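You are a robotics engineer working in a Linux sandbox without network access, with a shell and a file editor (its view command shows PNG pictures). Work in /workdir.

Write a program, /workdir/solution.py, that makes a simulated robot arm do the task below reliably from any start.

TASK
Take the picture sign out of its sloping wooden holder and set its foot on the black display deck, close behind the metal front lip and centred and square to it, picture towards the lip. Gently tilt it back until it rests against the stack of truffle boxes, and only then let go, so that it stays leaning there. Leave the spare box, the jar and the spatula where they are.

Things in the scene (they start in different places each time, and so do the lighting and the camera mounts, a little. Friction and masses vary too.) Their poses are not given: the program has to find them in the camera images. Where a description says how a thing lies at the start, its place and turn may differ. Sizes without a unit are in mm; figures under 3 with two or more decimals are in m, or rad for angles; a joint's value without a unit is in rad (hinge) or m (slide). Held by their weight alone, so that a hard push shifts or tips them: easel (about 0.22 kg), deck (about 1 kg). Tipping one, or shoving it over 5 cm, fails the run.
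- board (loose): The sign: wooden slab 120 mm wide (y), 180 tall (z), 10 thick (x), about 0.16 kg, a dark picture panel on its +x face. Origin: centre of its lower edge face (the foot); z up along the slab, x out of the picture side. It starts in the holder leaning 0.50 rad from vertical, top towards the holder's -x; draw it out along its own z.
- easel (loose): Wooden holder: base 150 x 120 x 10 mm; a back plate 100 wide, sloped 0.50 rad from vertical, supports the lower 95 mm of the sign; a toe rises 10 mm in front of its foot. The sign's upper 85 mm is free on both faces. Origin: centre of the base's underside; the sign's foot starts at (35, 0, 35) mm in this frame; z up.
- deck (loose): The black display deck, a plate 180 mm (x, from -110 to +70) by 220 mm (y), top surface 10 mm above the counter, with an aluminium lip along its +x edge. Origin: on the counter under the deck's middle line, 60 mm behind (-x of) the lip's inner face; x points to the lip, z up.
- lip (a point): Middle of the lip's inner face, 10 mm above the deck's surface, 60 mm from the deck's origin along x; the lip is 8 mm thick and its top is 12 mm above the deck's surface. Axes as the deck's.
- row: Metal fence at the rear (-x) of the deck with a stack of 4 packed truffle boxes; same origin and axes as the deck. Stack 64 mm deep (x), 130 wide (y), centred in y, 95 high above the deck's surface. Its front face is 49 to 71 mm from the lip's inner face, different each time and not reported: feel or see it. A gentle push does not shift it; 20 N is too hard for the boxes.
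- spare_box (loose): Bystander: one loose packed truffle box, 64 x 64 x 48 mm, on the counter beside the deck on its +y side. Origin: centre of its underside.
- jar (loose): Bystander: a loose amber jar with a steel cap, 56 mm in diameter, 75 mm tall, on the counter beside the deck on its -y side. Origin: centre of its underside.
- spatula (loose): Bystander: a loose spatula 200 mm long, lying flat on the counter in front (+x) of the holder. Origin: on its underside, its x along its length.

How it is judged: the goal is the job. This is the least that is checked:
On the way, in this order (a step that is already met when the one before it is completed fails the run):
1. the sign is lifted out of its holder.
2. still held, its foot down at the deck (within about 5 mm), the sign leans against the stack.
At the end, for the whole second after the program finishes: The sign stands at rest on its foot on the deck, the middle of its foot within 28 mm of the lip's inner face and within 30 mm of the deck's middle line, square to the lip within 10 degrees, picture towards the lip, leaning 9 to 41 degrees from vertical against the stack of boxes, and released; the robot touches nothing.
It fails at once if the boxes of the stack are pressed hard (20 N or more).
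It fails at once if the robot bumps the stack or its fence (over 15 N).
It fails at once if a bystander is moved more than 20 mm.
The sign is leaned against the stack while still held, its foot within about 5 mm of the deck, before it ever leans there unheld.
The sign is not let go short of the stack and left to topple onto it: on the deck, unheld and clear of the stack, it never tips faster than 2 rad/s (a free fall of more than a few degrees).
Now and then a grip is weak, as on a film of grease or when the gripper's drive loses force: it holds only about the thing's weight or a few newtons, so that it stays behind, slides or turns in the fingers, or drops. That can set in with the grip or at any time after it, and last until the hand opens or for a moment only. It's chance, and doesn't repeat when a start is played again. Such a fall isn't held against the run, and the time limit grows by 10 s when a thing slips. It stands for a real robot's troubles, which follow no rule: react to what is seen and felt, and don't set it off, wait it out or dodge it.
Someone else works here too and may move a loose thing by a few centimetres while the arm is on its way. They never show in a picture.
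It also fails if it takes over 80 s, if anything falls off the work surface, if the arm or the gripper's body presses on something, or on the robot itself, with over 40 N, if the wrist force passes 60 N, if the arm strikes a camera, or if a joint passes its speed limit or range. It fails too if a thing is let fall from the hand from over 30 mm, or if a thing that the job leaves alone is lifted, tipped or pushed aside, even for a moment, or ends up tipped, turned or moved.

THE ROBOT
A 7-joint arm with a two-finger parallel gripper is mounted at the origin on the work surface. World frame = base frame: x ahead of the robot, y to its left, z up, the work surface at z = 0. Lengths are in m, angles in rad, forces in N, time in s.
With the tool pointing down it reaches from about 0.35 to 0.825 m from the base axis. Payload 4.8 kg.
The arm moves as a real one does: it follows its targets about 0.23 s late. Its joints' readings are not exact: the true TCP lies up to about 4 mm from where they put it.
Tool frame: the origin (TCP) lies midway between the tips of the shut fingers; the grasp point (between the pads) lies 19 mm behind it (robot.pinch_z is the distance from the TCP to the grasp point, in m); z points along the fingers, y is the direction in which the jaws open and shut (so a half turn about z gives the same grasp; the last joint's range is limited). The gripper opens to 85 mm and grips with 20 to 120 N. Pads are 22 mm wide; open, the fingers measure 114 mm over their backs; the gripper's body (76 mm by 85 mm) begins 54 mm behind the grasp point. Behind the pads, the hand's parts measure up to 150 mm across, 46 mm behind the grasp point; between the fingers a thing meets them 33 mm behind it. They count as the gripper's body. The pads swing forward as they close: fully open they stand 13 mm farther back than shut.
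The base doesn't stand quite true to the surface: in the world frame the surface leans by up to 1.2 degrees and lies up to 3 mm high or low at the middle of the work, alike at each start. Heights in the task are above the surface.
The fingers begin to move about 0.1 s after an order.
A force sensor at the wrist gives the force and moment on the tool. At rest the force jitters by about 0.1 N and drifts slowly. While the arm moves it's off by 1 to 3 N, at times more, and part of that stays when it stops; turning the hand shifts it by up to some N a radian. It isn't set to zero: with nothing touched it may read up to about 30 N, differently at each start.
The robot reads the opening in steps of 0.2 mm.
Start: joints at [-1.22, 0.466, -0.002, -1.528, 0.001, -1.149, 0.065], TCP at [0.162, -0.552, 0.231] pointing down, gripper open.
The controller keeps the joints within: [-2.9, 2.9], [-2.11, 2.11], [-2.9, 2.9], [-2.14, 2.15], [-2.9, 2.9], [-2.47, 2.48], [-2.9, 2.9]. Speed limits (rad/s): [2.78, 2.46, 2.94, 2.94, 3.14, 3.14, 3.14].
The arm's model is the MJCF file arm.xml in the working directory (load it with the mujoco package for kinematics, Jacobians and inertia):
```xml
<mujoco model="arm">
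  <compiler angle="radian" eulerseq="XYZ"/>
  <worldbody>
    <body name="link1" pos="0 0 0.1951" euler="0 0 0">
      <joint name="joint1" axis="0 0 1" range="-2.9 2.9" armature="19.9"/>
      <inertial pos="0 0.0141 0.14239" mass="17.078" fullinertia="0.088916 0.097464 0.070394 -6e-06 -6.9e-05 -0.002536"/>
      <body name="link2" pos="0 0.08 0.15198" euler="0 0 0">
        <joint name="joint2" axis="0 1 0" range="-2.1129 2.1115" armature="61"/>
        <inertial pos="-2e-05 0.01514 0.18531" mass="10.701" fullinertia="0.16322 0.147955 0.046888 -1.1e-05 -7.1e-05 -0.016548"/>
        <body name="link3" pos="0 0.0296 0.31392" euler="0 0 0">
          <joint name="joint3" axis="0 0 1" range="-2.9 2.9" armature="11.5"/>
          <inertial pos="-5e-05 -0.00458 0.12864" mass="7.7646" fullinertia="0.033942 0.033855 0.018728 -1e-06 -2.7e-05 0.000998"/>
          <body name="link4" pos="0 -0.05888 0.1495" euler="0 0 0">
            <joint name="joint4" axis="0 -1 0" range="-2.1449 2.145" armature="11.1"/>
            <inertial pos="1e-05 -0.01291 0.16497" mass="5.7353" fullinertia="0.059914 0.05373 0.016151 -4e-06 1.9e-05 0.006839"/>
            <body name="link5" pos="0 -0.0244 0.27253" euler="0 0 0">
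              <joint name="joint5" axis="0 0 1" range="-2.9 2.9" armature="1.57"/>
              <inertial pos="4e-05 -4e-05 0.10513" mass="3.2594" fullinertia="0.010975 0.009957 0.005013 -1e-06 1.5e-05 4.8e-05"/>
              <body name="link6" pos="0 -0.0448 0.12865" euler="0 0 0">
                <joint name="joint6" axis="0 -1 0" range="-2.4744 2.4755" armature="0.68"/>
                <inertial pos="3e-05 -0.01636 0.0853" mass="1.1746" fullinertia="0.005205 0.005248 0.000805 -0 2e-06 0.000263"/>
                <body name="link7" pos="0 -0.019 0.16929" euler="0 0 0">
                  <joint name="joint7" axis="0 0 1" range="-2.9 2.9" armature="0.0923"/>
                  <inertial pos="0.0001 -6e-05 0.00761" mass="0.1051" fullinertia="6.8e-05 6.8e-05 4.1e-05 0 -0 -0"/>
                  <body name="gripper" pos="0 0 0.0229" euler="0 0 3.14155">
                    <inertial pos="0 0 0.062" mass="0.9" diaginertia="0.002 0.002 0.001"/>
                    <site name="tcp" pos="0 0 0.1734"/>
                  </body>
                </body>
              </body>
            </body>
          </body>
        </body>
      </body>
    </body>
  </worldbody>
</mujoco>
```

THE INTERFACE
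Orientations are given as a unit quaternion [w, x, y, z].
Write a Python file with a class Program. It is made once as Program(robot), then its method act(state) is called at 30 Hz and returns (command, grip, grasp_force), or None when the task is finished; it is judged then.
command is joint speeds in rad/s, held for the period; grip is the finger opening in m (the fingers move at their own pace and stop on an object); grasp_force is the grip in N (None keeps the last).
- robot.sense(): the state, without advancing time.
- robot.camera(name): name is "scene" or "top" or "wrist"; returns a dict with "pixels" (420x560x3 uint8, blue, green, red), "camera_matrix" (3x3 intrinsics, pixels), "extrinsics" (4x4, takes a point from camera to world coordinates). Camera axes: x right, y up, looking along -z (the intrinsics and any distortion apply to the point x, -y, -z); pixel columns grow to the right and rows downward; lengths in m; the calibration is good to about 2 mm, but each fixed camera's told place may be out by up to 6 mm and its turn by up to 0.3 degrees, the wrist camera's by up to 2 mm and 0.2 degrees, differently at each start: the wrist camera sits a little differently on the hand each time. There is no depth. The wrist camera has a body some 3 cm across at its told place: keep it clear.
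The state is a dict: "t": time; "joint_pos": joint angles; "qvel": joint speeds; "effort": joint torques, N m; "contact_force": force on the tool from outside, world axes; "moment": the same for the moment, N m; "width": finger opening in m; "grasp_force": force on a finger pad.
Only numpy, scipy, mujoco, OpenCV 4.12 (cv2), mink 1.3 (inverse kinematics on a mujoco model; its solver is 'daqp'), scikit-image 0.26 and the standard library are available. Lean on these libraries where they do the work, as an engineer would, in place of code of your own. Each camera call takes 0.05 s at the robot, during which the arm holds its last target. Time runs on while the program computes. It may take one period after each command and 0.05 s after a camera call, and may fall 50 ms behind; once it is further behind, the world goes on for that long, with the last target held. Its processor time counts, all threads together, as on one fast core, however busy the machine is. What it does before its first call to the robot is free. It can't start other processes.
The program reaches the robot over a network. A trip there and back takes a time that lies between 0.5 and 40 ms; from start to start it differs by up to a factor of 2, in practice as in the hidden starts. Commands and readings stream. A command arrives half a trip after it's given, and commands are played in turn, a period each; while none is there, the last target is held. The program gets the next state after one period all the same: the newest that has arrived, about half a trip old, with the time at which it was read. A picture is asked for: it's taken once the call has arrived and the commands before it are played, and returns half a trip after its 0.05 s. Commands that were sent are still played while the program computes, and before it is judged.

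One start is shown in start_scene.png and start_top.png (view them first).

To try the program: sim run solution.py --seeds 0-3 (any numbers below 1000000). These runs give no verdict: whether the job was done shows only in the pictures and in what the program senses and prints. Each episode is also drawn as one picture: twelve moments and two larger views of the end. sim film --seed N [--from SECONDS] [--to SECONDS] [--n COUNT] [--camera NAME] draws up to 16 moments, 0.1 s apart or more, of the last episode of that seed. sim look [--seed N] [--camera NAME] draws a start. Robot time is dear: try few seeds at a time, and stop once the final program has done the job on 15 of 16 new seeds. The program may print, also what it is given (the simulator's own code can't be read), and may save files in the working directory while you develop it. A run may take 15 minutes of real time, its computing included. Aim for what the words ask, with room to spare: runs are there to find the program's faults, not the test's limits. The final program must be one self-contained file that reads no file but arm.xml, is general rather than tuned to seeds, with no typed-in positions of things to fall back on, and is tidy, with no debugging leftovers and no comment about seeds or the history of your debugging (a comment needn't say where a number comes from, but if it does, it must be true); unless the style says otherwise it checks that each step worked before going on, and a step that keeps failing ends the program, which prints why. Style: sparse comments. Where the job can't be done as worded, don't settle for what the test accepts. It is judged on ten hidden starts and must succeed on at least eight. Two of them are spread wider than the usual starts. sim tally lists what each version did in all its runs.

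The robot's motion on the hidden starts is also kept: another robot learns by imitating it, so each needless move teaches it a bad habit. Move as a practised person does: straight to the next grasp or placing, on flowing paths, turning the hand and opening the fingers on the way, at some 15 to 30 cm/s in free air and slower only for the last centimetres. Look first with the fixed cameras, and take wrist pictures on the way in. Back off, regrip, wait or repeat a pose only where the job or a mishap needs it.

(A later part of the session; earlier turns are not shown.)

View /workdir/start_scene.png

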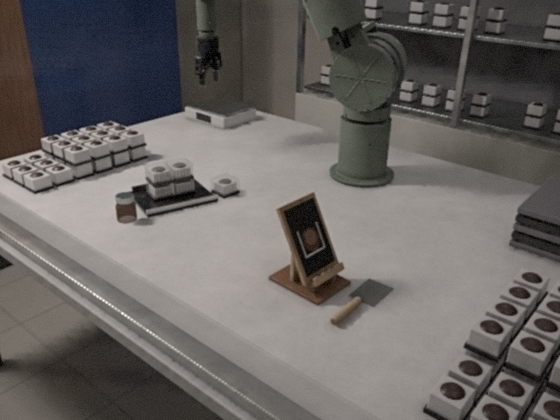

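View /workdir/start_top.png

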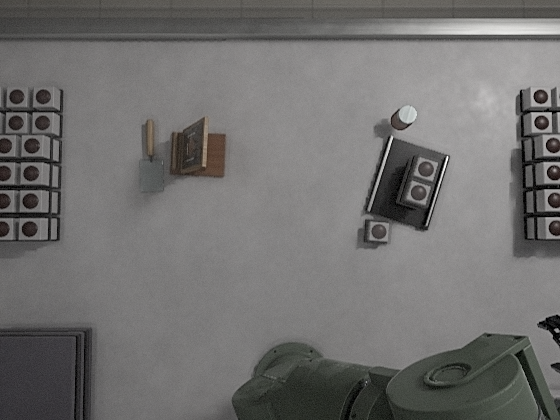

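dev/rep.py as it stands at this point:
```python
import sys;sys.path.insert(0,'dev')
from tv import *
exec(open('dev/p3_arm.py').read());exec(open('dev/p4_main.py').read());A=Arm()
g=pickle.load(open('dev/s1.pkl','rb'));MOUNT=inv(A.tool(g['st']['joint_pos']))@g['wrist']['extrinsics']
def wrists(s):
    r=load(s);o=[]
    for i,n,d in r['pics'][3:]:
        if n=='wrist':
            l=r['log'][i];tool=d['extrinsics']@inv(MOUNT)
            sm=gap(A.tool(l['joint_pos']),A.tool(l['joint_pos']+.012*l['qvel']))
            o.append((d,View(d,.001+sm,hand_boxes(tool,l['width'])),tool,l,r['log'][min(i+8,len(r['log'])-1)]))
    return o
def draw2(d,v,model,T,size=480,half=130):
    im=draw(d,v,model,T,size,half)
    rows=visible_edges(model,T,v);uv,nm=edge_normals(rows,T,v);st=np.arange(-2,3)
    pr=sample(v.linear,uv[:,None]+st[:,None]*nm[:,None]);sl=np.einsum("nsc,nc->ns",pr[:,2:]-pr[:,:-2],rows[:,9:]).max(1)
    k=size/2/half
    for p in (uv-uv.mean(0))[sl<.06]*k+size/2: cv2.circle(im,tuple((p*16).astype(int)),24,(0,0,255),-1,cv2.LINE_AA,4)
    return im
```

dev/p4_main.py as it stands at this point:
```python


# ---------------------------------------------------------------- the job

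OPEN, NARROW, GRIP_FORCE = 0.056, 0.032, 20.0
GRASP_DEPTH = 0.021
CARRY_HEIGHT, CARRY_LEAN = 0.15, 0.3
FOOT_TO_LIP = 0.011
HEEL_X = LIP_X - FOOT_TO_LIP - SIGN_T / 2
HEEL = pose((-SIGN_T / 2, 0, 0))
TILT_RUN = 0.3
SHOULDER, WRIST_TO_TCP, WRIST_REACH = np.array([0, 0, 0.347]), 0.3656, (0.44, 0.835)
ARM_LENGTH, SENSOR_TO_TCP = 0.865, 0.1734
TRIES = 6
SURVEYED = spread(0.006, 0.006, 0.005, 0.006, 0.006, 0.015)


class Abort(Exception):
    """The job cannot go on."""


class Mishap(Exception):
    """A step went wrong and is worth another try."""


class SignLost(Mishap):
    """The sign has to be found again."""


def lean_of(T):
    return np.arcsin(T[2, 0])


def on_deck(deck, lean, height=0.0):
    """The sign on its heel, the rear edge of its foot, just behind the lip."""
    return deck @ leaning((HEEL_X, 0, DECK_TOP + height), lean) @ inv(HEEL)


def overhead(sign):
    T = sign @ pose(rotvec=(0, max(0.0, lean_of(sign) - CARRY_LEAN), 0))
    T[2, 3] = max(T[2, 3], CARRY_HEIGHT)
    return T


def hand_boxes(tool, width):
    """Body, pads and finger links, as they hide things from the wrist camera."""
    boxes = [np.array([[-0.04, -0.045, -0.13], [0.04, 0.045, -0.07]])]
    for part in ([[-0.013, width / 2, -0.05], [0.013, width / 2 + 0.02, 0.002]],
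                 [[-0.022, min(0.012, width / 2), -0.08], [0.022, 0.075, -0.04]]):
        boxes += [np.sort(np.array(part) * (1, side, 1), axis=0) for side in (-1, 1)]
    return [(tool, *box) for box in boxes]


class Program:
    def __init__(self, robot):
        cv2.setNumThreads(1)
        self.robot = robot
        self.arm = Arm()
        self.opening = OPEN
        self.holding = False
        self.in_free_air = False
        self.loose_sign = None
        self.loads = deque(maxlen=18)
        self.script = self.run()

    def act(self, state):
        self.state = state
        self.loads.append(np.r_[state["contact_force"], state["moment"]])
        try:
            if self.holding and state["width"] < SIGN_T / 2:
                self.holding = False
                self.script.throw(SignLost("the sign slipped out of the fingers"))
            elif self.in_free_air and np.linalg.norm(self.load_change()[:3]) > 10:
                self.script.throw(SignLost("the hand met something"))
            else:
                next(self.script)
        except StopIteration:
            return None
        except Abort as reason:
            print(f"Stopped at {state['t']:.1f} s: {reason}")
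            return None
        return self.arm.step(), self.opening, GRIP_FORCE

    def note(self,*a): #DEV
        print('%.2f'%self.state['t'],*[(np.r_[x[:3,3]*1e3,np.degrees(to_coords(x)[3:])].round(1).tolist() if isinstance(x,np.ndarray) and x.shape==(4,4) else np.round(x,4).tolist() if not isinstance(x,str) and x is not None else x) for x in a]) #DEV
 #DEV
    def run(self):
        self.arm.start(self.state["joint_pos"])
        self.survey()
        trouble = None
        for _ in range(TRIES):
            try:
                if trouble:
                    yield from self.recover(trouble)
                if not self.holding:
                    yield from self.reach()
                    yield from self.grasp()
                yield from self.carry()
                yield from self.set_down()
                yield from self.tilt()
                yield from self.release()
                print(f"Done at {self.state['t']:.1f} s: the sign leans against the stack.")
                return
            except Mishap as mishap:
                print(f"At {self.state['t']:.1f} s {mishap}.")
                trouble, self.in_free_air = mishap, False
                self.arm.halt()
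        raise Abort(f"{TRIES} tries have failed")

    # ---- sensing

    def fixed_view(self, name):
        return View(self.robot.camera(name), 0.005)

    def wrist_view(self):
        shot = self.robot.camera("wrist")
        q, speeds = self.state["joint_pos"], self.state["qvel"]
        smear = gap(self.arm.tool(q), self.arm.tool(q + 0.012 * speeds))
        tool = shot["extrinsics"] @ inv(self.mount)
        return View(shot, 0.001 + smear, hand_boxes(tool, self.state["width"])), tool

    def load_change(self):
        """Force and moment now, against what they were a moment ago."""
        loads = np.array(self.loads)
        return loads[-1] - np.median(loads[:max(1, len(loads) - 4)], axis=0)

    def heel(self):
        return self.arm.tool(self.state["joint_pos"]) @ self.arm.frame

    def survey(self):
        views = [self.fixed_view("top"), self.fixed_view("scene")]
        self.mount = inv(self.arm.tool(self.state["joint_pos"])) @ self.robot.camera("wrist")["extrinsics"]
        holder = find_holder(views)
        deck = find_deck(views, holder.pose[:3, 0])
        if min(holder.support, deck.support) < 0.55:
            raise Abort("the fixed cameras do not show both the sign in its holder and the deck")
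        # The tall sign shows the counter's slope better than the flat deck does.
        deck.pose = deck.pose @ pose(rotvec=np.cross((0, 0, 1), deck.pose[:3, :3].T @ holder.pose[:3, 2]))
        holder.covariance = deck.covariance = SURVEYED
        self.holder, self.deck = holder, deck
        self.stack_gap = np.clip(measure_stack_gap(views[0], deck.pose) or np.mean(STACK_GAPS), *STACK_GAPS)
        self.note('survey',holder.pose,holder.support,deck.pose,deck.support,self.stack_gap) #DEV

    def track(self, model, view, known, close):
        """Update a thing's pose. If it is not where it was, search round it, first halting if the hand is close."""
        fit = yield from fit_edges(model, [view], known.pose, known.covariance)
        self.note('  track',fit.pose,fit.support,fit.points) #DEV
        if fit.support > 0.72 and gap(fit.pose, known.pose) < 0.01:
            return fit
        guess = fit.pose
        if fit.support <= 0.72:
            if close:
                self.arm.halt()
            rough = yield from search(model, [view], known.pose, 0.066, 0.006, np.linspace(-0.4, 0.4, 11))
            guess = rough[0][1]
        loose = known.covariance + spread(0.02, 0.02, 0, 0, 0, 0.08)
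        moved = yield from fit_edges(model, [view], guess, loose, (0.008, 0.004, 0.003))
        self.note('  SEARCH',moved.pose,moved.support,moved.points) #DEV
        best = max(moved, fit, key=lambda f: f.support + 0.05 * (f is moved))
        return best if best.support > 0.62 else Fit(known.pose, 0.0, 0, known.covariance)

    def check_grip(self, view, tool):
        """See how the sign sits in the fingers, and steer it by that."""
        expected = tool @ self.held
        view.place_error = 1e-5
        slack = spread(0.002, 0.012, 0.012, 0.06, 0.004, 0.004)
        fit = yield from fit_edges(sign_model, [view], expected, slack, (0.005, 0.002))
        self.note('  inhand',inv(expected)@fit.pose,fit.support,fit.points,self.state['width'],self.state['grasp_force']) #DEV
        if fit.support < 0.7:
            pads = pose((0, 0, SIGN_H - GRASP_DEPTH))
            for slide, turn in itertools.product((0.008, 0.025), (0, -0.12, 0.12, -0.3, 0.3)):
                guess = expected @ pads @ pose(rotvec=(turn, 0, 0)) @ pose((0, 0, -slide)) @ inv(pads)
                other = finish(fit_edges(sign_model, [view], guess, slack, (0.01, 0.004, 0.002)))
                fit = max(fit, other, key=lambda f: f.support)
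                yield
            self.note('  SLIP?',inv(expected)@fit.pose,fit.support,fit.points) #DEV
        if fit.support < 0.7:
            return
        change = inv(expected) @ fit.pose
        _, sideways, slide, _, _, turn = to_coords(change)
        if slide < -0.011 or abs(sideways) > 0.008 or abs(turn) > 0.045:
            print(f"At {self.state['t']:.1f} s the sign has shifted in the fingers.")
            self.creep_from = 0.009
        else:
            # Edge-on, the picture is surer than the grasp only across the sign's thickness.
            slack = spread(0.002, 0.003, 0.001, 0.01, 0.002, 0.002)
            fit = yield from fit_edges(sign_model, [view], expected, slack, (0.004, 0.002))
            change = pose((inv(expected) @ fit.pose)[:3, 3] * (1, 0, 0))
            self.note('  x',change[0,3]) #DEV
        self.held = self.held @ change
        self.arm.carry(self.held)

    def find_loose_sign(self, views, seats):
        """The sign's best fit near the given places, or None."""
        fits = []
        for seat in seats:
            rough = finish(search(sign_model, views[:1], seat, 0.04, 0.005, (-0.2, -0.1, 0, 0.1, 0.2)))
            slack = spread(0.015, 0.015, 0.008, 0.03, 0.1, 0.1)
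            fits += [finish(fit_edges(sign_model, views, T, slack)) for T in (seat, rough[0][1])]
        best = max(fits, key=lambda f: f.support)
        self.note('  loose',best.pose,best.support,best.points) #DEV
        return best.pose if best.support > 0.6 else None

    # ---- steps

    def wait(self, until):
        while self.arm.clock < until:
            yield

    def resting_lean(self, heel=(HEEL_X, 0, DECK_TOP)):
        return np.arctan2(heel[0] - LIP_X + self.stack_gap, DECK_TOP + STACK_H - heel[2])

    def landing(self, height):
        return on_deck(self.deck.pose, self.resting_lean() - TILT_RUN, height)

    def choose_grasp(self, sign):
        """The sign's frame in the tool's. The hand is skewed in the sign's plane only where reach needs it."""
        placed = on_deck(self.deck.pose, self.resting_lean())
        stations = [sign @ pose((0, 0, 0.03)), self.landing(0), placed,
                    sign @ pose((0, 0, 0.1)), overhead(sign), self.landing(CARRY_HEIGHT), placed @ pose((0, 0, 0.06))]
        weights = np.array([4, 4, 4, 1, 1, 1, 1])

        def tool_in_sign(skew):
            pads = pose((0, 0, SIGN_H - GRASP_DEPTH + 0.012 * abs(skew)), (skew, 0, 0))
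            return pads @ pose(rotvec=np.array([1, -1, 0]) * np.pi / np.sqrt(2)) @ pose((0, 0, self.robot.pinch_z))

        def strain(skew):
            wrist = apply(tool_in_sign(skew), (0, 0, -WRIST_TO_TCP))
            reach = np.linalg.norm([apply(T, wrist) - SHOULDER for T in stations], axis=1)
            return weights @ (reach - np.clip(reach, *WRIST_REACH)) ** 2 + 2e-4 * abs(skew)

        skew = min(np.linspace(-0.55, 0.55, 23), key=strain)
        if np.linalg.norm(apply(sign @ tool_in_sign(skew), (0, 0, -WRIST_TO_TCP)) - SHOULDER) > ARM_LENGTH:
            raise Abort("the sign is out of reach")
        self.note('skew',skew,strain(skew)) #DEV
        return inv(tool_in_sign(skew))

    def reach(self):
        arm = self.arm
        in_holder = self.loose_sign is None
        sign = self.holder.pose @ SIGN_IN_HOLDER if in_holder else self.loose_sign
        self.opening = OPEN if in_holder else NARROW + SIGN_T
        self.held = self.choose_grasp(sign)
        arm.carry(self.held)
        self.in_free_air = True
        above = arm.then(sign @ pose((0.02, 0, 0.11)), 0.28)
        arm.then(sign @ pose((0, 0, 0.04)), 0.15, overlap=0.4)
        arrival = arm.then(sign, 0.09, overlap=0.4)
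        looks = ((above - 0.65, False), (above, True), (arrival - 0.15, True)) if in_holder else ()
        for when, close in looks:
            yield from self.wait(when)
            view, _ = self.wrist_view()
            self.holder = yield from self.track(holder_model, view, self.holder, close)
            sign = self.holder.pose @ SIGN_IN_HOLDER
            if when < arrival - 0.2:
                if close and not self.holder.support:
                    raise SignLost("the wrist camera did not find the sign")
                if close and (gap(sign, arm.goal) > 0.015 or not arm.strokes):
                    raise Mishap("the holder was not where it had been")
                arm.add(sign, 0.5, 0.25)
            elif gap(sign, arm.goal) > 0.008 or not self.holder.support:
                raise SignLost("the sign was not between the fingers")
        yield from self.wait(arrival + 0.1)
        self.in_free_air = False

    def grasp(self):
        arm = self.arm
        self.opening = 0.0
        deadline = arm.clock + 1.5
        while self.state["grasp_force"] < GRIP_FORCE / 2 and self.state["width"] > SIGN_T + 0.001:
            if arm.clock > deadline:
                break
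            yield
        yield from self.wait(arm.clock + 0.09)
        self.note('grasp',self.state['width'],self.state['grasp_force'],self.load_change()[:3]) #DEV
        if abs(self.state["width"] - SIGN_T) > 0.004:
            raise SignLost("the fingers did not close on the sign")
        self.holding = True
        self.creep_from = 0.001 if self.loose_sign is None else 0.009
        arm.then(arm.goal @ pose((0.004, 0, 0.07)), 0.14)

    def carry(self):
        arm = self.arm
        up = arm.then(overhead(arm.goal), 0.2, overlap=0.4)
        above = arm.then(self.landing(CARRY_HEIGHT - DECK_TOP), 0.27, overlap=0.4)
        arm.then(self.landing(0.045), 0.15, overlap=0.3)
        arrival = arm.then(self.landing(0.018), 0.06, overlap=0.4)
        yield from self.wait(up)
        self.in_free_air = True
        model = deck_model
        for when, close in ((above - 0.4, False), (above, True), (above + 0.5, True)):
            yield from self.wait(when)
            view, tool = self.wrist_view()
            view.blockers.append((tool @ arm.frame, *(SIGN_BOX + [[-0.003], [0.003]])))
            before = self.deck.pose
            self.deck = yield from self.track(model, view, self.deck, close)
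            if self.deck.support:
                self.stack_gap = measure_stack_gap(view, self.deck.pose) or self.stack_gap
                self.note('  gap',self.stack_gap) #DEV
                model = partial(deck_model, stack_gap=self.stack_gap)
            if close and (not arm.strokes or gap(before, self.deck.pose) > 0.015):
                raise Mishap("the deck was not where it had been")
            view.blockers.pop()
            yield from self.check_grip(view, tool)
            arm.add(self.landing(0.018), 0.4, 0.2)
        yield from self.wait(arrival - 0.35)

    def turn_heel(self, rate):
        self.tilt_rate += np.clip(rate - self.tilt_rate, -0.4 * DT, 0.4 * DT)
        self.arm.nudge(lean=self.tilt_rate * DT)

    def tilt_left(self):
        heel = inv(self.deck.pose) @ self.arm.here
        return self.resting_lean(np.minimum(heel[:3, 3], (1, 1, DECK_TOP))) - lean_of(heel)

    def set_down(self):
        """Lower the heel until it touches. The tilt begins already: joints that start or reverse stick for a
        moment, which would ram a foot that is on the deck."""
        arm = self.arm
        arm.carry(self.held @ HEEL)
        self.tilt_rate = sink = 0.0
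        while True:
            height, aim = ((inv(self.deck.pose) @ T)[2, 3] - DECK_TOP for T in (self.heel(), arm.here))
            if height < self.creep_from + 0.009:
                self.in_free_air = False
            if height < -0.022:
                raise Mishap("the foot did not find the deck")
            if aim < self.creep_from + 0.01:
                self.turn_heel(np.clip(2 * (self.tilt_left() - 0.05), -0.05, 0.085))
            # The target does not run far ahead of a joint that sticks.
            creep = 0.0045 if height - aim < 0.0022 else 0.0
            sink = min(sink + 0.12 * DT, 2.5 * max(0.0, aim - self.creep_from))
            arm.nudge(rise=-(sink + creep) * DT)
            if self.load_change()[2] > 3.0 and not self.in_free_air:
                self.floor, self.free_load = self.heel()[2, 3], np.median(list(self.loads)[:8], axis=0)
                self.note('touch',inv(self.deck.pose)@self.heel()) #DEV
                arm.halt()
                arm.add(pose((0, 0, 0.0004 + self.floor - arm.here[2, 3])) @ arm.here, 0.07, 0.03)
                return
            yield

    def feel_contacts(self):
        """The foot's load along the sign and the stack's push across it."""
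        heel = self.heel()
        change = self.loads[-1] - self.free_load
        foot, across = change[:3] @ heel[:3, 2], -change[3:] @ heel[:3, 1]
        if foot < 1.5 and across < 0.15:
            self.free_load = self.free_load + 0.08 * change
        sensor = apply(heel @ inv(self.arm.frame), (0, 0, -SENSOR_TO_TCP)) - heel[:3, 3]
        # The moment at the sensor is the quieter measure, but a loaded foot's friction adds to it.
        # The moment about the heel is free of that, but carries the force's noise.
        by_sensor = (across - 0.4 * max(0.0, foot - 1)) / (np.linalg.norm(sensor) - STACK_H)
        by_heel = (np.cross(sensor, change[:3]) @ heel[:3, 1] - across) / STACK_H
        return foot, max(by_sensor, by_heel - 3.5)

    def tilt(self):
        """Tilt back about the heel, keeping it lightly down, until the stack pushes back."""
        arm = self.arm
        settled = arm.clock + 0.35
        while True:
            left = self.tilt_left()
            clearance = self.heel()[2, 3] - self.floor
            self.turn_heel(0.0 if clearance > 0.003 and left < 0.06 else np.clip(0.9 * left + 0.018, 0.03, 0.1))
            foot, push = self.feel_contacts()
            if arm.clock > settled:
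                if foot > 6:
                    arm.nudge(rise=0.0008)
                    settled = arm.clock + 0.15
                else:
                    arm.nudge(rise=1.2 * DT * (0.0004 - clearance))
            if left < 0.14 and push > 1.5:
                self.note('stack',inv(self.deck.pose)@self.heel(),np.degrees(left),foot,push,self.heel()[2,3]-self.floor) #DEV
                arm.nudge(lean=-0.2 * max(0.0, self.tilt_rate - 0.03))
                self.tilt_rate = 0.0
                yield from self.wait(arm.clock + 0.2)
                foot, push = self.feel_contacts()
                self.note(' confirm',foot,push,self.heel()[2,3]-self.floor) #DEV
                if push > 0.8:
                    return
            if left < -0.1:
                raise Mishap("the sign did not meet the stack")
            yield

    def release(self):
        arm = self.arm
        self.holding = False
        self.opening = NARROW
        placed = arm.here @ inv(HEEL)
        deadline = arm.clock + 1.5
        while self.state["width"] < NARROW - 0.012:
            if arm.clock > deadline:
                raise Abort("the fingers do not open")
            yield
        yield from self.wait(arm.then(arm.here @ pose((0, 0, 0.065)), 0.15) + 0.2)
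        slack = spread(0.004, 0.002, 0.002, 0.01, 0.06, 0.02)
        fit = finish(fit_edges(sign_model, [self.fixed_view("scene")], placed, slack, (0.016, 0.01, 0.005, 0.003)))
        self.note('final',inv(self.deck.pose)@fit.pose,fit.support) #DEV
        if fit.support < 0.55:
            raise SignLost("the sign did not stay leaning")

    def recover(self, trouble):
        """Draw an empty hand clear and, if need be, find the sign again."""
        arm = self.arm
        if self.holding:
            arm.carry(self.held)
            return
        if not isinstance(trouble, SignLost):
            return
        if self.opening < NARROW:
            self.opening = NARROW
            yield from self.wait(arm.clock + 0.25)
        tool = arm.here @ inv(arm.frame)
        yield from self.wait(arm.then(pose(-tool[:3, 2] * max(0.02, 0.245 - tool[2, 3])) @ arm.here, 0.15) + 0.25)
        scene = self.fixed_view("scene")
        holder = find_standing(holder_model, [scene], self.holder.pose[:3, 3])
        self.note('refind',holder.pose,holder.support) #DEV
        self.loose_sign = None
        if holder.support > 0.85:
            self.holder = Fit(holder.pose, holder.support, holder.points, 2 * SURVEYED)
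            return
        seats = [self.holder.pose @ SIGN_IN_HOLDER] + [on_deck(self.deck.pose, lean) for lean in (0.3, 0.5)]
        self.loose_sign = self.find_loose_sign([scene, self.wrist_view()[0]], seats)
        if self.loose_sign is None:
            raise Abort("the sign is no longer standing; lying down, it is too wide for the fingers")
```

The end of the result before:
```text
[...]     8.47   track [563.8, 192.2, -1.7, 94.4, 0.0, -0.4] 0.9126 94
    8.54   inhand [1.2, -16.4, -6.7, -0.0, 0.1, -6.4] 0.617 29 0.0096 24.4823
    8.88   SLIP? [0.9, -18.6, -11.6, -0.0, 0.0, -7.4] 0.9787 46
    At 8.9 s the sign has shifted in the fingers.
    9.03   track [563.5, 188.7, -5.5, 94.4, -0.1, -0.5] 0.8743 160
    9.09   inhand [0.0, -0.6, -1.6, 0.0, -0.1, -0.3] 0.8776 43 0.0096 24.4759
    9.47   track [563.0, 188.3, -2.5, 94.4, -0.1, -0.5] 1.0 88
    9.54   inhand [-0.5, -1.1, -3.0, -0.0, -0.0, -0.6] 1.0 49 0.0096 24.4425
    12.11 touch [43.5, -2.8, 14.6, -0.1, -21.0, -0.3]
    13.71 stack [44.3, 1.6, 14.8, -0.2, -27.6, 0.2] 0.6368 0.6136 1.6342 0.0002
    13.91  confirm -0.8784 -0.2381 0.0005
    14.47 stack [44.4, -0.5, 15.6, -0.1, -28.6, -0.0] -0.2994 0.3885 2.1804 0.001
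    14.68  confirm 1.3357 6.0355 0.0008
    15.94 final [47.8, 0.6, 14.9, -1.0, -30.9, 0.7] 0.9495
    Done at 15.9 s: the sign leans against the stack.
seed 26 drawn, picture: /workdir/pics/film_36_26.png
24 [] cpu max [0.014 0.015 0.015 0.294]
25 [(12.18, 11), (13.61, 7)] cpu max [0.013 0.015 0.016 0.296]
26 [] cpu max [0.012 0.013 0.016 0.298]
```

```bash
cd /workdir; cat > dev/t14.py <<'E'
from rep import *
S=(2,11,7,8,0,20,21,22,23,25)
D={s:wrists(s) for s in S}
def sel(s):
    W=D[s];h=[w for w in W if w[3]['width']<.011][:3];return W[W.index(h[0])-1][3]['frame'] if 0 else [w for w in W if w[3]['width']>.03 and w[3]['t']<h[0][3]['t']][-1][3]['frame'],h[1:]
def sel(s):
    W=D[s];i=[k for k,w in enumerate(W) if w[3]['width']<.011][0];return W[i-1][3]['frame'],W[i+1:i+3]
for sx,sr in((.002,.004),(.001,.004),(.0005,.004),(.0003,.004),(.0001,.004),(.0005,.001),(.002,.001),(.0005,.015),(.002,.015)):
  R=[]
  for s in S:
    fr,V=sel(s)
    for d,v,tool,l,l2 in V:
        v.place_error=1e-5
        f=finish(fit_edges(sign_model,[v],tool@fr,spread(sx, 0.012, 0.012, 0.06, sr, sr),(.005,.002)))
        R.append(e6(inv(tool@fr)@f.pose))
  R=np.array(R);print(sx,sr,R[:,2].mean().round(1),R[:,2].std().round(1),R[:,2])
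# finger tips in the start picture
for s in S:
    d=load(s)['pics'][2][2];g=cv2.GaussianBlur(d['pixels'].mean(2),(0,0),.8)
    a=g[275:290].mean(0);dl=np.diff(a);L=200+dl[200:235].argmax();Rr=375+dl[375:410].argmin()
    c=lambda i,s:np.average(np.arange(i-2,i+3),weights=np.maximum(s*dl[i-2:i+3],0))
    print(s,round((c(L,1)+c(Rr,-1))/2,2),round(c(Rr,-1)-c(L,1),2))
E
python dev/t14.py
```

```text
0.002 0.004 2.8 4.1 [ 3.6  2.3 -5.9 -3.9  3.   5.1 -1.2  0.9  5.3  6.6  5.9  6.  -2.  -0.9 -0.1  1.9  6.7 10.1  6.9  6.2]
0.001 0.004 2.2 3.9 [-0.1  1.7 -5.4 -3.7  2.3  3.1 -1.7  0.5  5.   6.3  5.5  5.5 -2.4 -1.   0.1  0.7  6.4  9.7  6.1  4.8]
0.0005 0.004 1.7 3.3 [-0.4  1.5 -4.3 -2.8  1.   2.3 -2.4  0.   4.5  5.9  4.4  5.  -1.7 -1.2  0.2  0.6  5.6  9.   3.4  2.9]
0.0003 0.004 1.3 3.0 [-0.3  1.4 -3.1 -2.3  0.6  1.2 -2.9 -0.   4.2  5.8  3.3  4.2 -1.9 -1.4  0.1  0.4  5.1  8.4  2.   2. ]
0.0001 0.004 1.0 2.8 [-0.3  1.2 -2.2 -1.8  0.4  0.8 -3.1 -0.3  4.   5.5  2.2  3.6 -2.2 -1.5  0.2  0.1  4.5  7.9  0.8  1.2]
0.0005 0.001 -0.5 2.5 [-0.2  0.4 -2.2 -0.3 -3.2 -2.6 -3.2 -1.3  3.7  4.4  0.7  0.4 -2.9 -1.7 -1.  -0.4  2.5  4.2 -3.1 -3.5]
0.002 0.001 2.7 4.0 [ 3.8  1.6 -6.1 -4.   2.6  3.9 -0.9  0.9  5.4  6.3  5.8  6.1 -1.8 -0.7 -0.2  1.6  6.5  9.8  6.8  6.1]
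0.0005 0.015 3.2 4.3 [ 3.9  2.3 -6.5 -4.7  2.6  6.4 -1.6  1.3  5.1  7.2  6.3  6.5  1.1  0.3  0.8  0.9  7.2 11.2  6.9  7.6]
0.002 0.015 3.2 4.3 [ 4.1  2.9 -6.6 -4.8  2.2  5.9 -1.9  1.1  5.1  7.   6.1  6.4  1.5  0.1  1.3  0.7  7.  11.2  7.9  7.2]
2 303.52 174.38
11 304.03 173.59
7 301.81 174.81
8 301.79 175.1
0 304.23 174.85
20 303.46 175.35
21 303.33 175.11
22 303.45 173.47
23 303.72 176.83
25 300.46 174.72
```

```bash
cd /workdir; python - <<'E'
p='dev/p4_main.py';s=open(p).read()
a=s.index("    def check_grip");b=s.index("    def find_loose_sign")
s=s[:a]+'''    def check_grip(self, view, tool):
        """See whether the sign has slid or turned in the fingers; if so, steer it as it now sits."""
        view.place_error = 1e-5
        slack = spread(0.0005, 0.012, 0.012, 0.06, 0.001, 0.001)
        fit = yield from fit_edges(sign_model, [view], tool @ self.held, slack, (0.005, 0.002))
        self.note('  inhand',inv(tool@self.grasped)@fit.pose,fit.support,fit.points,self.state['width'],self.state['grasp_force']) #DEV
        if fit.support < 0.75:
            pads = pose((0, 0, SIGN_H - GRASP_DEPTH))
            for slide, turn in itertools.product((0.008, 0.025), (0, -0.12, 0.12, -0.3, 0.3)):
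                guess = tool @ self.grasped @ pads @ pose(rotvec=(turn, 0, 0)) @ pose((0, 0, -slide)) @ inv(pads)
                other = finish(fit_edges(sign_model, [view], guess, slack, (0.01, 0.004, 0.002)))
                fit = max(fit, other, key=lambda f: f.support * min(f.points, 35))
                yield
            self.note('  SLIP?',inv(tool@self.grasped)@fit.pose,fit.support,fit.points) #DEV
        _, sideways, slide, _, _, turn = to_coords(inv(tool @ self.grasped) @ fit.pose)
        if fit.support < 0.75 or slide > 0.012:
            self.creep_from = CREEP_UNSURE
        elif slide < -0.007 or (fit.points > 25 and (abs(sideways) > 0.008 or abs(turn) > 0.045)):
            print(f"At {self.state['t']:.1f} s the sign sits shifted in the fingers.")
            self.held, self.creep_from = inv(tool) @ fit.pose, CREEP_UNSURE
        else:
            self.held = self.grasped
        self.arm.carry(self.held)

'''+s[b:]
s=s.replace("self.held = self.choose_grasp(sign)","self.held = self.grasped = self.choose_grasp(sign)")
s=s.replace("0.001 if self.loose_sign is None else 0.009","CREEP_SURE if self.loose_sign is None else CREEP_UNSURE").replace("TILT_RUN = 0.3\n","TILT_RUN = 0.3\nCREEP_SURE, CREEP_UNSURE = 0.002, 0.009\n")
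s=s.replace('''            view.blockers.pop()
            yield from self.check_grip(view, tool)
            arm.add(self.landing(0.018), 0.4, 0.2)
''','''            if close:
                view.blockers.pop()
                yield from self.check_grip(view, tool)
            arm.add(self.landing(self.creep_from + 0.016), 0.4, 0.2)
''').replace("arm.then(self.landing(0.018), 0.06","arm.then(self.landing(self.creep_from + 0.016), 0.06")
s=s.replace('''                self.arm.halt()
        raise Abort''','''                self.arm.halt()
                if isinstance(mishap, Bump):
                    self.arm.add(self.measured() @ pose((0, 0, 0.004)), 0.07, 0.03)
        raise Abort''').replace('SignLost("the hand met something")','Bump("the hand met something")')
s=s.replace('''    """The sign has to be found again."""
''','''    """The sign has to be found again."""


class Bump(SignLost):
    """A contact in what should be free air."""
''')
s=s.replace("self.heel()","self.measured()").replace("def heel(self):\n","def measured(self):\n        \"\"\"Where the steered frame is, by the joint readings.\"\"\"\n")
s=s.replace("        self.loose_sign = None\n        self.loads","        self.loose_sign = None\n        self.loads")
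open(p,'w').write(s)
E
cat > dev/build.sh <<'E'
cd /workdir; cat dev/p1_base.py dev/p2_vis.py dev/p3_arm.py dev/p4_main.py | grep -v '#DEV' > solution.py
E
bash dev/build.sh
cat > dev/t15.py <<'E'
from rep import *
class R: pinch_z=.0187
Program.note=lambda s,*a:print('   ',a[0],e6(a[1]),round(a[2],2),a[3])
for s in (24,26,25,11,23):
    W=wrists(s);i=[k for k,w in enumerate(W) if w[3]['width']<.011][0];p=Program(R());p.arm.start(W[0][3]['joint_pos']);p.held=p.grasped=W[i-1][3]['frame'];print(s)
    for d,v,tool,l,l2 in W[i+1:i+3]:
        p.state=l;finish(p.check_grip(v,tool))
E
python dev/t15.py; sed -n '/^# -* the job/,$p' solution.py
```

```text
24
      inhand [ 0.8 -0.1 -6.3  0.   0.  -0.4] 0.61 30
      SLIP? [ 0.6 24.7 -1.4  0.   0.   7.9] 0.77 37
At 8.8 s the sign sits shifted in the fingers.
      inhand [ 1.3 23.9  3.   0.   0.   7.9] 0.77 37
At 10.2 s the sign sits shifted in the fingers.
26
      inhand [  0.3 -15.3 -14.5   0.    0.   -6.3] 0.63 31
      SLIP? [  0.4 -19.2 -15.2   0.    0.   -7.7] 0.9 44
At 8.9 s the sign sits shifted in the fingers.
      inhand [  0.4 -20.1 -15.1   0.    0.   -8. ] 1.0 49
At 9.3 s the sign sits shifted in the fingers.
25
      inhand [ 0.9 -0.3 -3.1  0.   0.   0.2] 0.86 19
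      inhand [ 0.9  0.  -3.5  0.   0.   0.4] 0.86 19
11
      inhand [-0.8 -1.3 -2.2 -0.  -0.  -1.2] 0.98 44
      inhand [-0.5 -1.8 -0.3 -0.  -0.  -1. ] 1.0 44
23
      inhand [ 0.8 -2.5  2.5  0.   0.  -0.3] 0.98 47
      inhand [ 0.6 -2.9  4.2  0.   0.  -0.9] 0.87 41
# ---------------------------------------------------------------- the job

OPEN, NARROW, GRIP_FORCE = 0.056, 0.032, 20.0
GRASP_DEPTH = 0.021
CARRY_HEIGHT, CARRY_LEAN = 0.15, 0.3
FOOT_TO_LIP = 0.011
HEEL_X = LIP_X - FOOT_TO_LIP - SIGN_T / 2
HEEL = pose((-SIGN_T / 2, 0, 0))
TILT_RUN = 0.3
CREEP_SURE, CREEP_UNSURE = 0.002, 0.009
SHOULDER, WRIST_TO_TCP, WRIST_REACH = np.array([0, 0, 0.347]), 0.3656, (0.44, 0.835)
ARM_LENGTH, SENSOR_TO_TCP = 0.865, 0.1734
TRIES = 6
SURVEYED = spread(0.006, 0.006, 0.005, 0.006, 0.006, 0.015)


class Abort(Exception):
    """The job cannot go on."""


class Mishap(Exception):
    """A step went wrong and is worth another try."""


class SignLost(Mishap):
    """The sign has to be found again."""


class Bump(SignLost):
    """A contact in what should be free air."""


def lean_of(T):
    return np.arcsin(T[2, 0])


def on_deck(deck, lean, height=0.0):
    """The sign on its heel, the rear edge of its foot, just behind the lip."""
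    return deck @ leaning((HEEL_X, 0, DECK_TOP + height), lean) @ inv(HEEL)


def overhead(sign):
    T = sign @ pose(rotvec=(0, max(0.0, lean_of(sign) - CARRY_LEAN), 0))
    T[2, 3] = max(T[2, 3], CARRY_HEIGHT)
    return T


def hand_boxes(tool, width):
    """Body, pads and finger links, as they hide things from the wrist camera."""
    boxes = [np.array([[-0.04, -0.045, -0.13], [0.04, 0.045, -0.07]])]
    for part in ([[-0.013, width / 2, -0.05], [0.013, width / 2 + 0.02, 0.002]],
                 [[-0.022, min(0.012, width / 2), -0.08], [0.022, 0.075, -0.04]]):
        boxes += [np.sort(np.array(part) * (1, side, 1), axis=0) for side in (-1, 1)]
    return [(tool, *box) for box in boxes]


class Program:
    def __init__(self, robot):
        cv2.setNumThreads(1)
        self.robot = robot
        self.arm = Arm()
        self.opening = OPEN
        self.holding = False
        self.in_free_air = False
        self.loose_sign = None
        self.loads = deque(maxlen=18)
        self.script = self.run()

    def act(self, state):
        self.state = state
        self.loads.append(np.r_[state["contact_force"], state["moment"]])
        try:
            if self.holding and state["width"] < SIGN_T / 2:
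                self.holding = False
                self.script.throw(SignLost("the sign slipped out of the fingers"))
            elif self.in_free_air and np.linalg.norm(self.load_change()[:3]) > 10:
                self.script.throw(Bump("the hand met something"))
            else:
                next(self.script)
        except StopIteration:
            return None
        except Abort as reason:
            print(f"Stopped at {state['t']:.1f} s: {reason}")
            return None
        return self.arm.step(), self.opening, GRIP_FORCE

    def run(self):
        self.arm.start(self.state["joint_pos"])
        self.survey()
        trouble = None
        for _ in range(TRIES):
            try:
                if trouble:
                    yield from self.recover(trouble)
                if not self.holding:
                    yield from self.reach()
                    yield from self.grasp()
                yield from self.carry()
                yield from self.set_down()
                yield from self.tilt()
                yield from self.release()
                print(f"Done at {self.state['t']:.1f} s: the sign leans against the stack.")
                return
            except Mishap as mishap:
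                print(f"At {self.state['t']:.1f} s {mishap}.")
                trouble, self.in_free_air = mishap, False
                self.arm.halt()
                if isinstance(mishap, Bump):
                    self.arm.add(self.measured() @ pose((0, 0, 0.004)), 0.07, 0.03)
        raise Abort(f"{TRIES} tries have failed")

    # ---- sensing

    def fixed_view(self, name):
        return View(self.robot.camera(name), 0.005)

    def wrist_view(self):
        shot = self.robot.camera("wrist")
        q, speeds = self.state["joint_pos"], self.state["qvel"]
        smear = gap(self.arm.tool(q), self.arm.tool(q + 0.012 * speeds))
        tool = shot["extrinsics"] @ inv(self.mount)
        return View(shot, 0.001 + smear, hand_boxes(tool, self.state["width"])), tool

    def load_change(self):
        """Force and moment now, against what they were a moment ago."""
        loads = np.array(self.loads)
        return loads[-1] - np.median(loads[:max(1, len(loads) - 4)], axis=0)

    def measured(self):
        """Where the steered frame is, by the joint readings."""
        return self.arm.tool(self.state["joint_pos"]) @ self.arm.frame

    def survey(self):
        views = [self.fixed_view("top"), self.fixed_view("scene")]
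        self.mount = inv(self.arm.tool(self.state["joint_pos"])) @ self.robot.camera("wrist")["extrinsics"]
        holder = find_holder(views)
        deck = find_deck(views, holder.pose[:3, 0])
        if min(holder.support, deck.support) < 0.55:
            raise Abort("the fixed cameras do not show both the sign in its holder and the deck")
        # The tall sign shows the counter's slope better than the flat deck does.
        deck.pose = deck.pose @ pose(rotvec=np.cross((0, 0, 1), deck.pose[:3, :3].T @ holder.pose[:3, 2]))
        holder.covariance = deck.covariance = SURVEYED
        self.holder, self.deck = holder, deck
        self.stack_gap = np.clip(measure_stack_gap(views[0], deck.pose) or np.mean(STACK_GAPS), *STACK_GAPS)

    def track(self, model, view, known, close):
        """Update a thing's pose. If it is not where it was, search round it, first halting if the hand is close."""
        fit = yield from fit_edges(model, [view], known.pose, known.covariance)
        if fit.support > 0.72 and gap(fit.pose, known.pose) < 0.01:
            return fit
        guess = fit.pose
        if fit.support <= 0.72:
            if close:
                self.arm.halt()
            rough = yield from search(model, [view], known.pose, 0.066, 0.006, np.linspace(-0.4, 0.4, 11))
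            guess = rough[0][1]
        loose = known.covariance + spread(0.02, 0.02, 0, 0, 0, 0.08)
        moved = yield from fit_edges(model, [view], guess, loose, (0.008, 0.004, 0.003))
        best = max(moved, fit, key=lambda f: f.support + 0.05 * (f is moved))
        return best if best.support > 0.62 else Fit(known.pose, 0.0, 0, known.covariance)

    def check_grip(self, view, tool):
        """See whether the sign has slid or turned in the fingers; if so, steer it as it now sits."""
        view.place_error = 1e-5
        slack = spread(0.0005, 0.012, 0.012, 0.06, 0.001, 0.001)
        fit = yield from fit_edges(sign_model, [view], tool @ self.held, slack, (0.005, 0.002))
        if fit.support < 0.75:
            pads = pose((0, 0, SIGN_H - GRASP_DEPTH))
            for slide, turn in itertools.product((0.008, 0.025), (0, -0.12, 0.12, -0.3, 0.3)):
                guess = tool @ self.grasped @ pads @ pose(rotvec=(turn, 0, 0)) @ pose((0, 0, -slide)) @ inv(pads)
                other = finish(fit_edges(sign_model, [view], guess, slack, (0.01, 0.004, 0.002)))
                fit = max(fit, other, key=lambda f: f.support * min(f.points, 35))
                yield
        _, sideways, slide, _, _, turn = to_coords(inv(tool @ self.grasped) @ fit.pose)
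        if fit.support < 0.75 or slide > 0.012:
            self.creep_from = CREEP_UNSURE
        elif slide < -0.007 or (fit.points > 25 and (abs(sideways) > 0.008 or abs(turn) > 0.045)):
            print(f"At {self.state['t']:.1f} s the sign sits shifted in the fingers.")
            self.held, self.creep_from = inv(tool) @ fit.pose, CREEP_UNSURE
        else:
            self.held = self.grasped
        self.arm.carry(self.held)

    def find_loose_sign(self, views, seats):
        """The sign's best fit near the given places, or None."""
        fits = []
        for seat in seats:
            rough = finish(search(sign_model, views[:1], seat, 0.04, 0.005, (-0.2, -0.1, 0, 0.1, 0.2)))
            slack = spread(0.015, 0.015, 0.008, 0.03, 0.1, 0.1)
            fits += [finish(fit_edges(sign_model, views, T, slack)) for T in (seat, rough[0][1])]
        best = max(fits, key=lambda f: f.support)
        return best.pose if best.support > 0.6 else None

    # ---- steps

    def wait(self, until):
        while self.arm.clock < until:
            yield

    def resting_lean(self, heel=(HEEL_X, 0, DECK_TOP)):
        return np.arctan2(heel[0] - LIP_X + self.stack_gap, DECK_TOP + STACK_H - heel[2])

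    def landing(self, height):
        return on_deck(self.deck.pose, self.resting_lean() - TILT_RUN, height)

    def choose_grasp(self, sign):
        """The sign's frame in the tool's. The hand is skewed in the sign's plane only where reach needs it."""
        placed = on_deck(self.deck.pose, self.resting_lean())
        stations = [sign @ pose((0, 0, 0.03)), self.landing(0), placed,
                    sign @ pose((0, 0, 0.1)), overhead(sign), self.landing(CARRY_HEIGHT), placed @ pose((0, 0, 0.06))]
        weights = np.array([4, 4, 4, 1, 1, 1, 1])

        def tool_in_sign(skew):
            pads = pose((0, 0, SIGN_H - GRASP_DEPTH + 0.012 * abs(skew)), (skew, 0, 0))
            return pads @ pose(rotvec=np.array([1, -1, 0]) * np.pi / np.sqrt(2)) @ pose((0, 0, self.robot.pinch_z))

        def strain(skew):
            wrist = apply(tool_in_sign(skew), (0, 0, -WRIST_TO_TCP))
            reach = np.linalg.norm([apply(T, wrist) - SHOULDER for T in stations], axis=1)
            return weights @ (reach - np.clip(reach, *WRIST_REACH)) ** 2 + 2e-4 * abs(skew)

        skew = min(np.linspace(-0.55, 0.55, 23), key=strain)
        if np.linalg.norm(apply(sign @ tool_in_sign(skew), (0, 0, -WRIST_TO_TCP)) - SHOULDER) > ARM_LENGTH:
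            raise Abort("the sign is out of reach")
        return inv(tool_in_sign(skew))

    def reach(self):
        arm = self.arm
        in_holder = self.loose_sign is None
        sign = self.holder.pose @ SIGN_IN_HOLDER if in_holder else self.loose_sign
        self.opening = OPEN if in_holder else NARROW + SIGN_T
        self.held = self.grasped = self.choose_grasp(sign)
        arm.carry(self.held)
        self.in_free_air = True
        above = arm.then(sign @ pose((0.02, 0, 0.11)), 0.28)
        arm.then(sign @ pose((0, 0, 0.04)), 0.15, overlap=0.4)
        arrival = arm.then(sign, 0.09, overlap=0.4)
        looks = ((above - 0.65, False), (above, True), (arrival - 0.15, True)) if in_holder else ()
        for when, close in looks:
            yield from self.wait(when)
            view, _ = self.wrist_view()
            self.holder = yield from self.track(holder_model, view, self.holder, close)
            sign = self.holder.pose @ SIGN_IN_HOLDER
            if when < arrival - 0.2:
                if close and not self.holder.support:
                    raise SignLost("the wrist camera did not find the sign")
                if close and (gap(sign, arm.goal) > 0.015 or not arm.strokes):
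                    raise Mishap("the holder was not where it had been")
                arm.add(sign, 0.5, 0.25)
            elif gap(sign, arm.goal) > 0.008 or not self.holder.support:
                raise SignLost("the sign was not between the fingers")
        yield from self.wait(arrival + 0.1)
        self.in_free_air = False

    def grasp(self):
        arm = self.arm
        self.opening = 0.0
        deadline = arm.clock + 1.5
        while self.state["grasp_force"] < GRIP_FORCE / 2 and self.state["width"] > SIGN_T + 0.001:
            if arm.clock > deadline:
                break
            yield
        yield from self.wait(arm.clock + 0.09)
        if abs(self.state["width"] - SIGN_T) > 0.004:
            raise SignLost("the fingers did not close on the sign")
        self.holding = True
        self.creep_from = CREEP_SURE if self.loose_sign is None else CREEP_UNSURE
        arm.then(arm.goal @ pose((0.004, 0, 0.07)), 0.14)

    def carry(self):
        arm = self.arm
        up = arm.then(overhead(arm.goal), 0.2, overlap=0.4)
        above = arm.then(self.landing(CARRY_HEIGHT - DECK_TOP), 0.27, overlap=0.4)
        arm.then(self.landing(0.045), 0.15, overlap=0.3)
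        arrival = arm.then(self.landing(self.creep_from + 0.016), 0.06, overlap=0.4)
        yield from self.wait(up)
        self.in_free_air = True
        model = deck_model
        for when, close in ((above - 0.4, False), (above, True), (above + 0.5, True)):
            yield from self.wait(when)
            view, tool = self.wrist_view()
            view.blockers.append((tool @ arm.frame, *(SIGN_BOX + [[-0.003], [0.003]])))
            before = self.deck.pose
            self.deck = yield from self.track(model, view, self.deck, close)
            if self.deck.support:
                self.stack_gap = measure_stack_gap(view, self.deck.pose) or self.stack_gap
                model = partial(deck_model, stack_gap=self.stack_gap)
            if close and (not arm.strokes or gap(before, self.deck.pose) > 0.015):
                raise Mishap("the deck was not where it had been")
            if close:
                view.blockers.pop()
                yield from self.check_grip(view, tool)
            arm.add(self.landing(self.creep_from + 0.016), 0.4, 0.2)
        yield from self.wait(arrival - 0.35)

    def turn_heel(self, rate):
        self.tilt_rate += np.clip(rate - self.tilt_rate, -0.4 * DT, 0.4 * DT)
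        self.arm.nudge(lean=self.tilt_rate * DT)

    def tilt_left(self):
        heel = inv(self.deck.pose) @ self.arm.here
        return self.resting_lean(np.minimum(heel[:3, 3], (1, 1, DECK_TOP))) - lean_of(heel)

    def set_down(self):
        """Lower the heel until it touches. The tilt begins already: joints that start or reverse stick for a
        moment, which would ram a foot that is on the deck."""
        arm = self.arm
        arm.carry(self.held @ HEEL)
        self.tilt_rate = sink = 0.0
        while True:
            height, aim = ((inv(self.deck.pose) @ T)[2, 3] - DECK_TOP for T in (self.measured(), arm.here))
            if height < self.creep_from + 0.009:
                self.in_free_air = False
            if height < -0.022:
                raise Mishap("the foot did not find the deck")
            if aim < self.creep_from + 0.01:
                self.turn_heel(np.clip(2 * (self.tilt_left() - 0.05), -0.05, 0.085))
            # The target does not run far ahead of a joint that sticks.
            creep = 0.0045 if height - aim < 0.0022 else 0.0
            sink = min(sink + 0.12 * DT, 2.5 * max(0.0, aim - self.creep_from))
            arm.nudge(rise=-(sink + creep) * DT)
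            if self.load_change()[2] > 3.0 and not self.in_free_air:
                self.floor, self.free_load = self.measured()[2, 3], np.median(list(self.loads)[:8], axis=0)
                arm.halt()
                arm.add(pose((0, 0, 0.0004 + self.floor - arm.here[2, 3])) @ arm.here, 0.07, 0.03)
                return
            yield

    def feel_contacts(self):
        """The foot's load along the sign and the stack's push across it."""
        heel = self.measured()
        change = self.loads[-1] - self.free_load
        foot, across = change[:3] @ heel[:3, 2], -change[3:] @ heel[:3, 1]
        if foot < 1.5 and across < 0.15:
            self.free_load = self.free_load + 0.08 * change
        sensor = apply(heel @ inv(self.arm.frame), (0, 0, -SENSOR_TO_TCP)) - heel[:3, 3]
        # The moment at the sensor is the quieter measure, but a loaded foot's friction adds to it.
        # The moment about the heel is free of that, but carries the force's noise.
        by_sensor = (across - 0.4 * max(0.0, foot - 1)) / (np.linalg.norm(sensor) - STACK_H)
        by_heel = (np.cross(sensor, change[:3]) @ heel[:3, 1] - across) / STACK_H
        return foot, max(by_sensor, by_heel - 3.5)

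    def tilt(self):
        """Tilt back about the heel, keeping it lightly down, until the stack pushes back."""
        arm = self.arm
        settled = arm.clock + 0.35
        while True:
            left = self.tilt_left()
            clearance = self.measured()[2, 3] - self.floor
            self.turn_heel(0.0 if clearance > 0.003 and left < 0.06 else np.clip(0.9 * left + 0.018, 0.03, 0.1))
            foot, push = self.feel_contacts()
            if arm.clock > settled:
                if foot > 6:
                    arm.nudge(rise=0.0008)
                    settled = arm.clock + 0.15
                else:
                    arm.nudge(rise=1.2 * DT * (0.0004 - clearance))
            if left < 0.14 and push > 1.5:
                arm.nudge(lean=-0.2 * max(0.0, self.tilt_rate - 0.03))
                self.tilt_rate = 0.0
                yield from self.wait(arm.clock + 0.2)
                foot, push = self.feel_contacts()
                if push > 0.8:
                    return
            if left < -0.1:
                raise Mishap("the sign did not meet the stack")
            yield

    def release(self):
        arm = self.arm
        self.holding = False
        self.opening = NARROW
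        placed = arm.here @ inv(HEEL)
        deadline = arm.clock + 1.5
        while self.state["width"] < NARROW - 0.012:
            if arm.clock > deadline:
                raise Abort("the fingers do not open")
            yield
        yield from self.wait(arm.then(arm.here @ pose((0, 0, 0.065)), 0.15) + 0.2)
        slack = spread(0.004, 0.002, 0.002, 0.01, 0.06, 0.02)
        fit = finish(fit_edges(sign_model, [self.fixed_view("scene")], placed, slack, (0.016, 0.01, 0.005, 0.003)))
        if fit.support < 0.55:
            raise SignLost("the sign did not stay leaning")

    def recover(self, trouble):
        """Draw an empty hand clear and, if need be, find the sign again."""
        arm = self.arm
        if self.holding:
            arm.carry(self.held)
            return
        if not isinstance(trouble, SignLost):
            return
        if self.opening < NARROW:
            self.opening = NARROW
            yield from self.wait(arm.clock + 0.25)
        tool = arm.here @ inv(arm.frame)
        yield from self.wait(arm.then(pose(-tool[:3, 2] * max(0.02, 0.245 - tool[2, 3])) @ arm.here, 0.15) + 0.25)
        scene = self.fixed_view("scene")
        holder = find_standing(holder_model, [scene], self.holder.pose[:3, 3])
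        self.loose_sign = None
        if holder.support > 0.85:
            self.holder = Fit(holder.pose, holder.support, holder.points, 2 * SURVEYED)
            return
        seats = [self.holder.pose @ SIGN_IN_HOLDER] + [on_deck(self.deck.pose, lean) for lean in (0.3, 0.5)]
        self.loose_sign = self.find_loose_sign([scene, self.wrist_view()[0]], seats)
        if self.loose_sign is None:
            raise Abort("the sign is no longer standing; lying down, it is too wide for the fingers")
```

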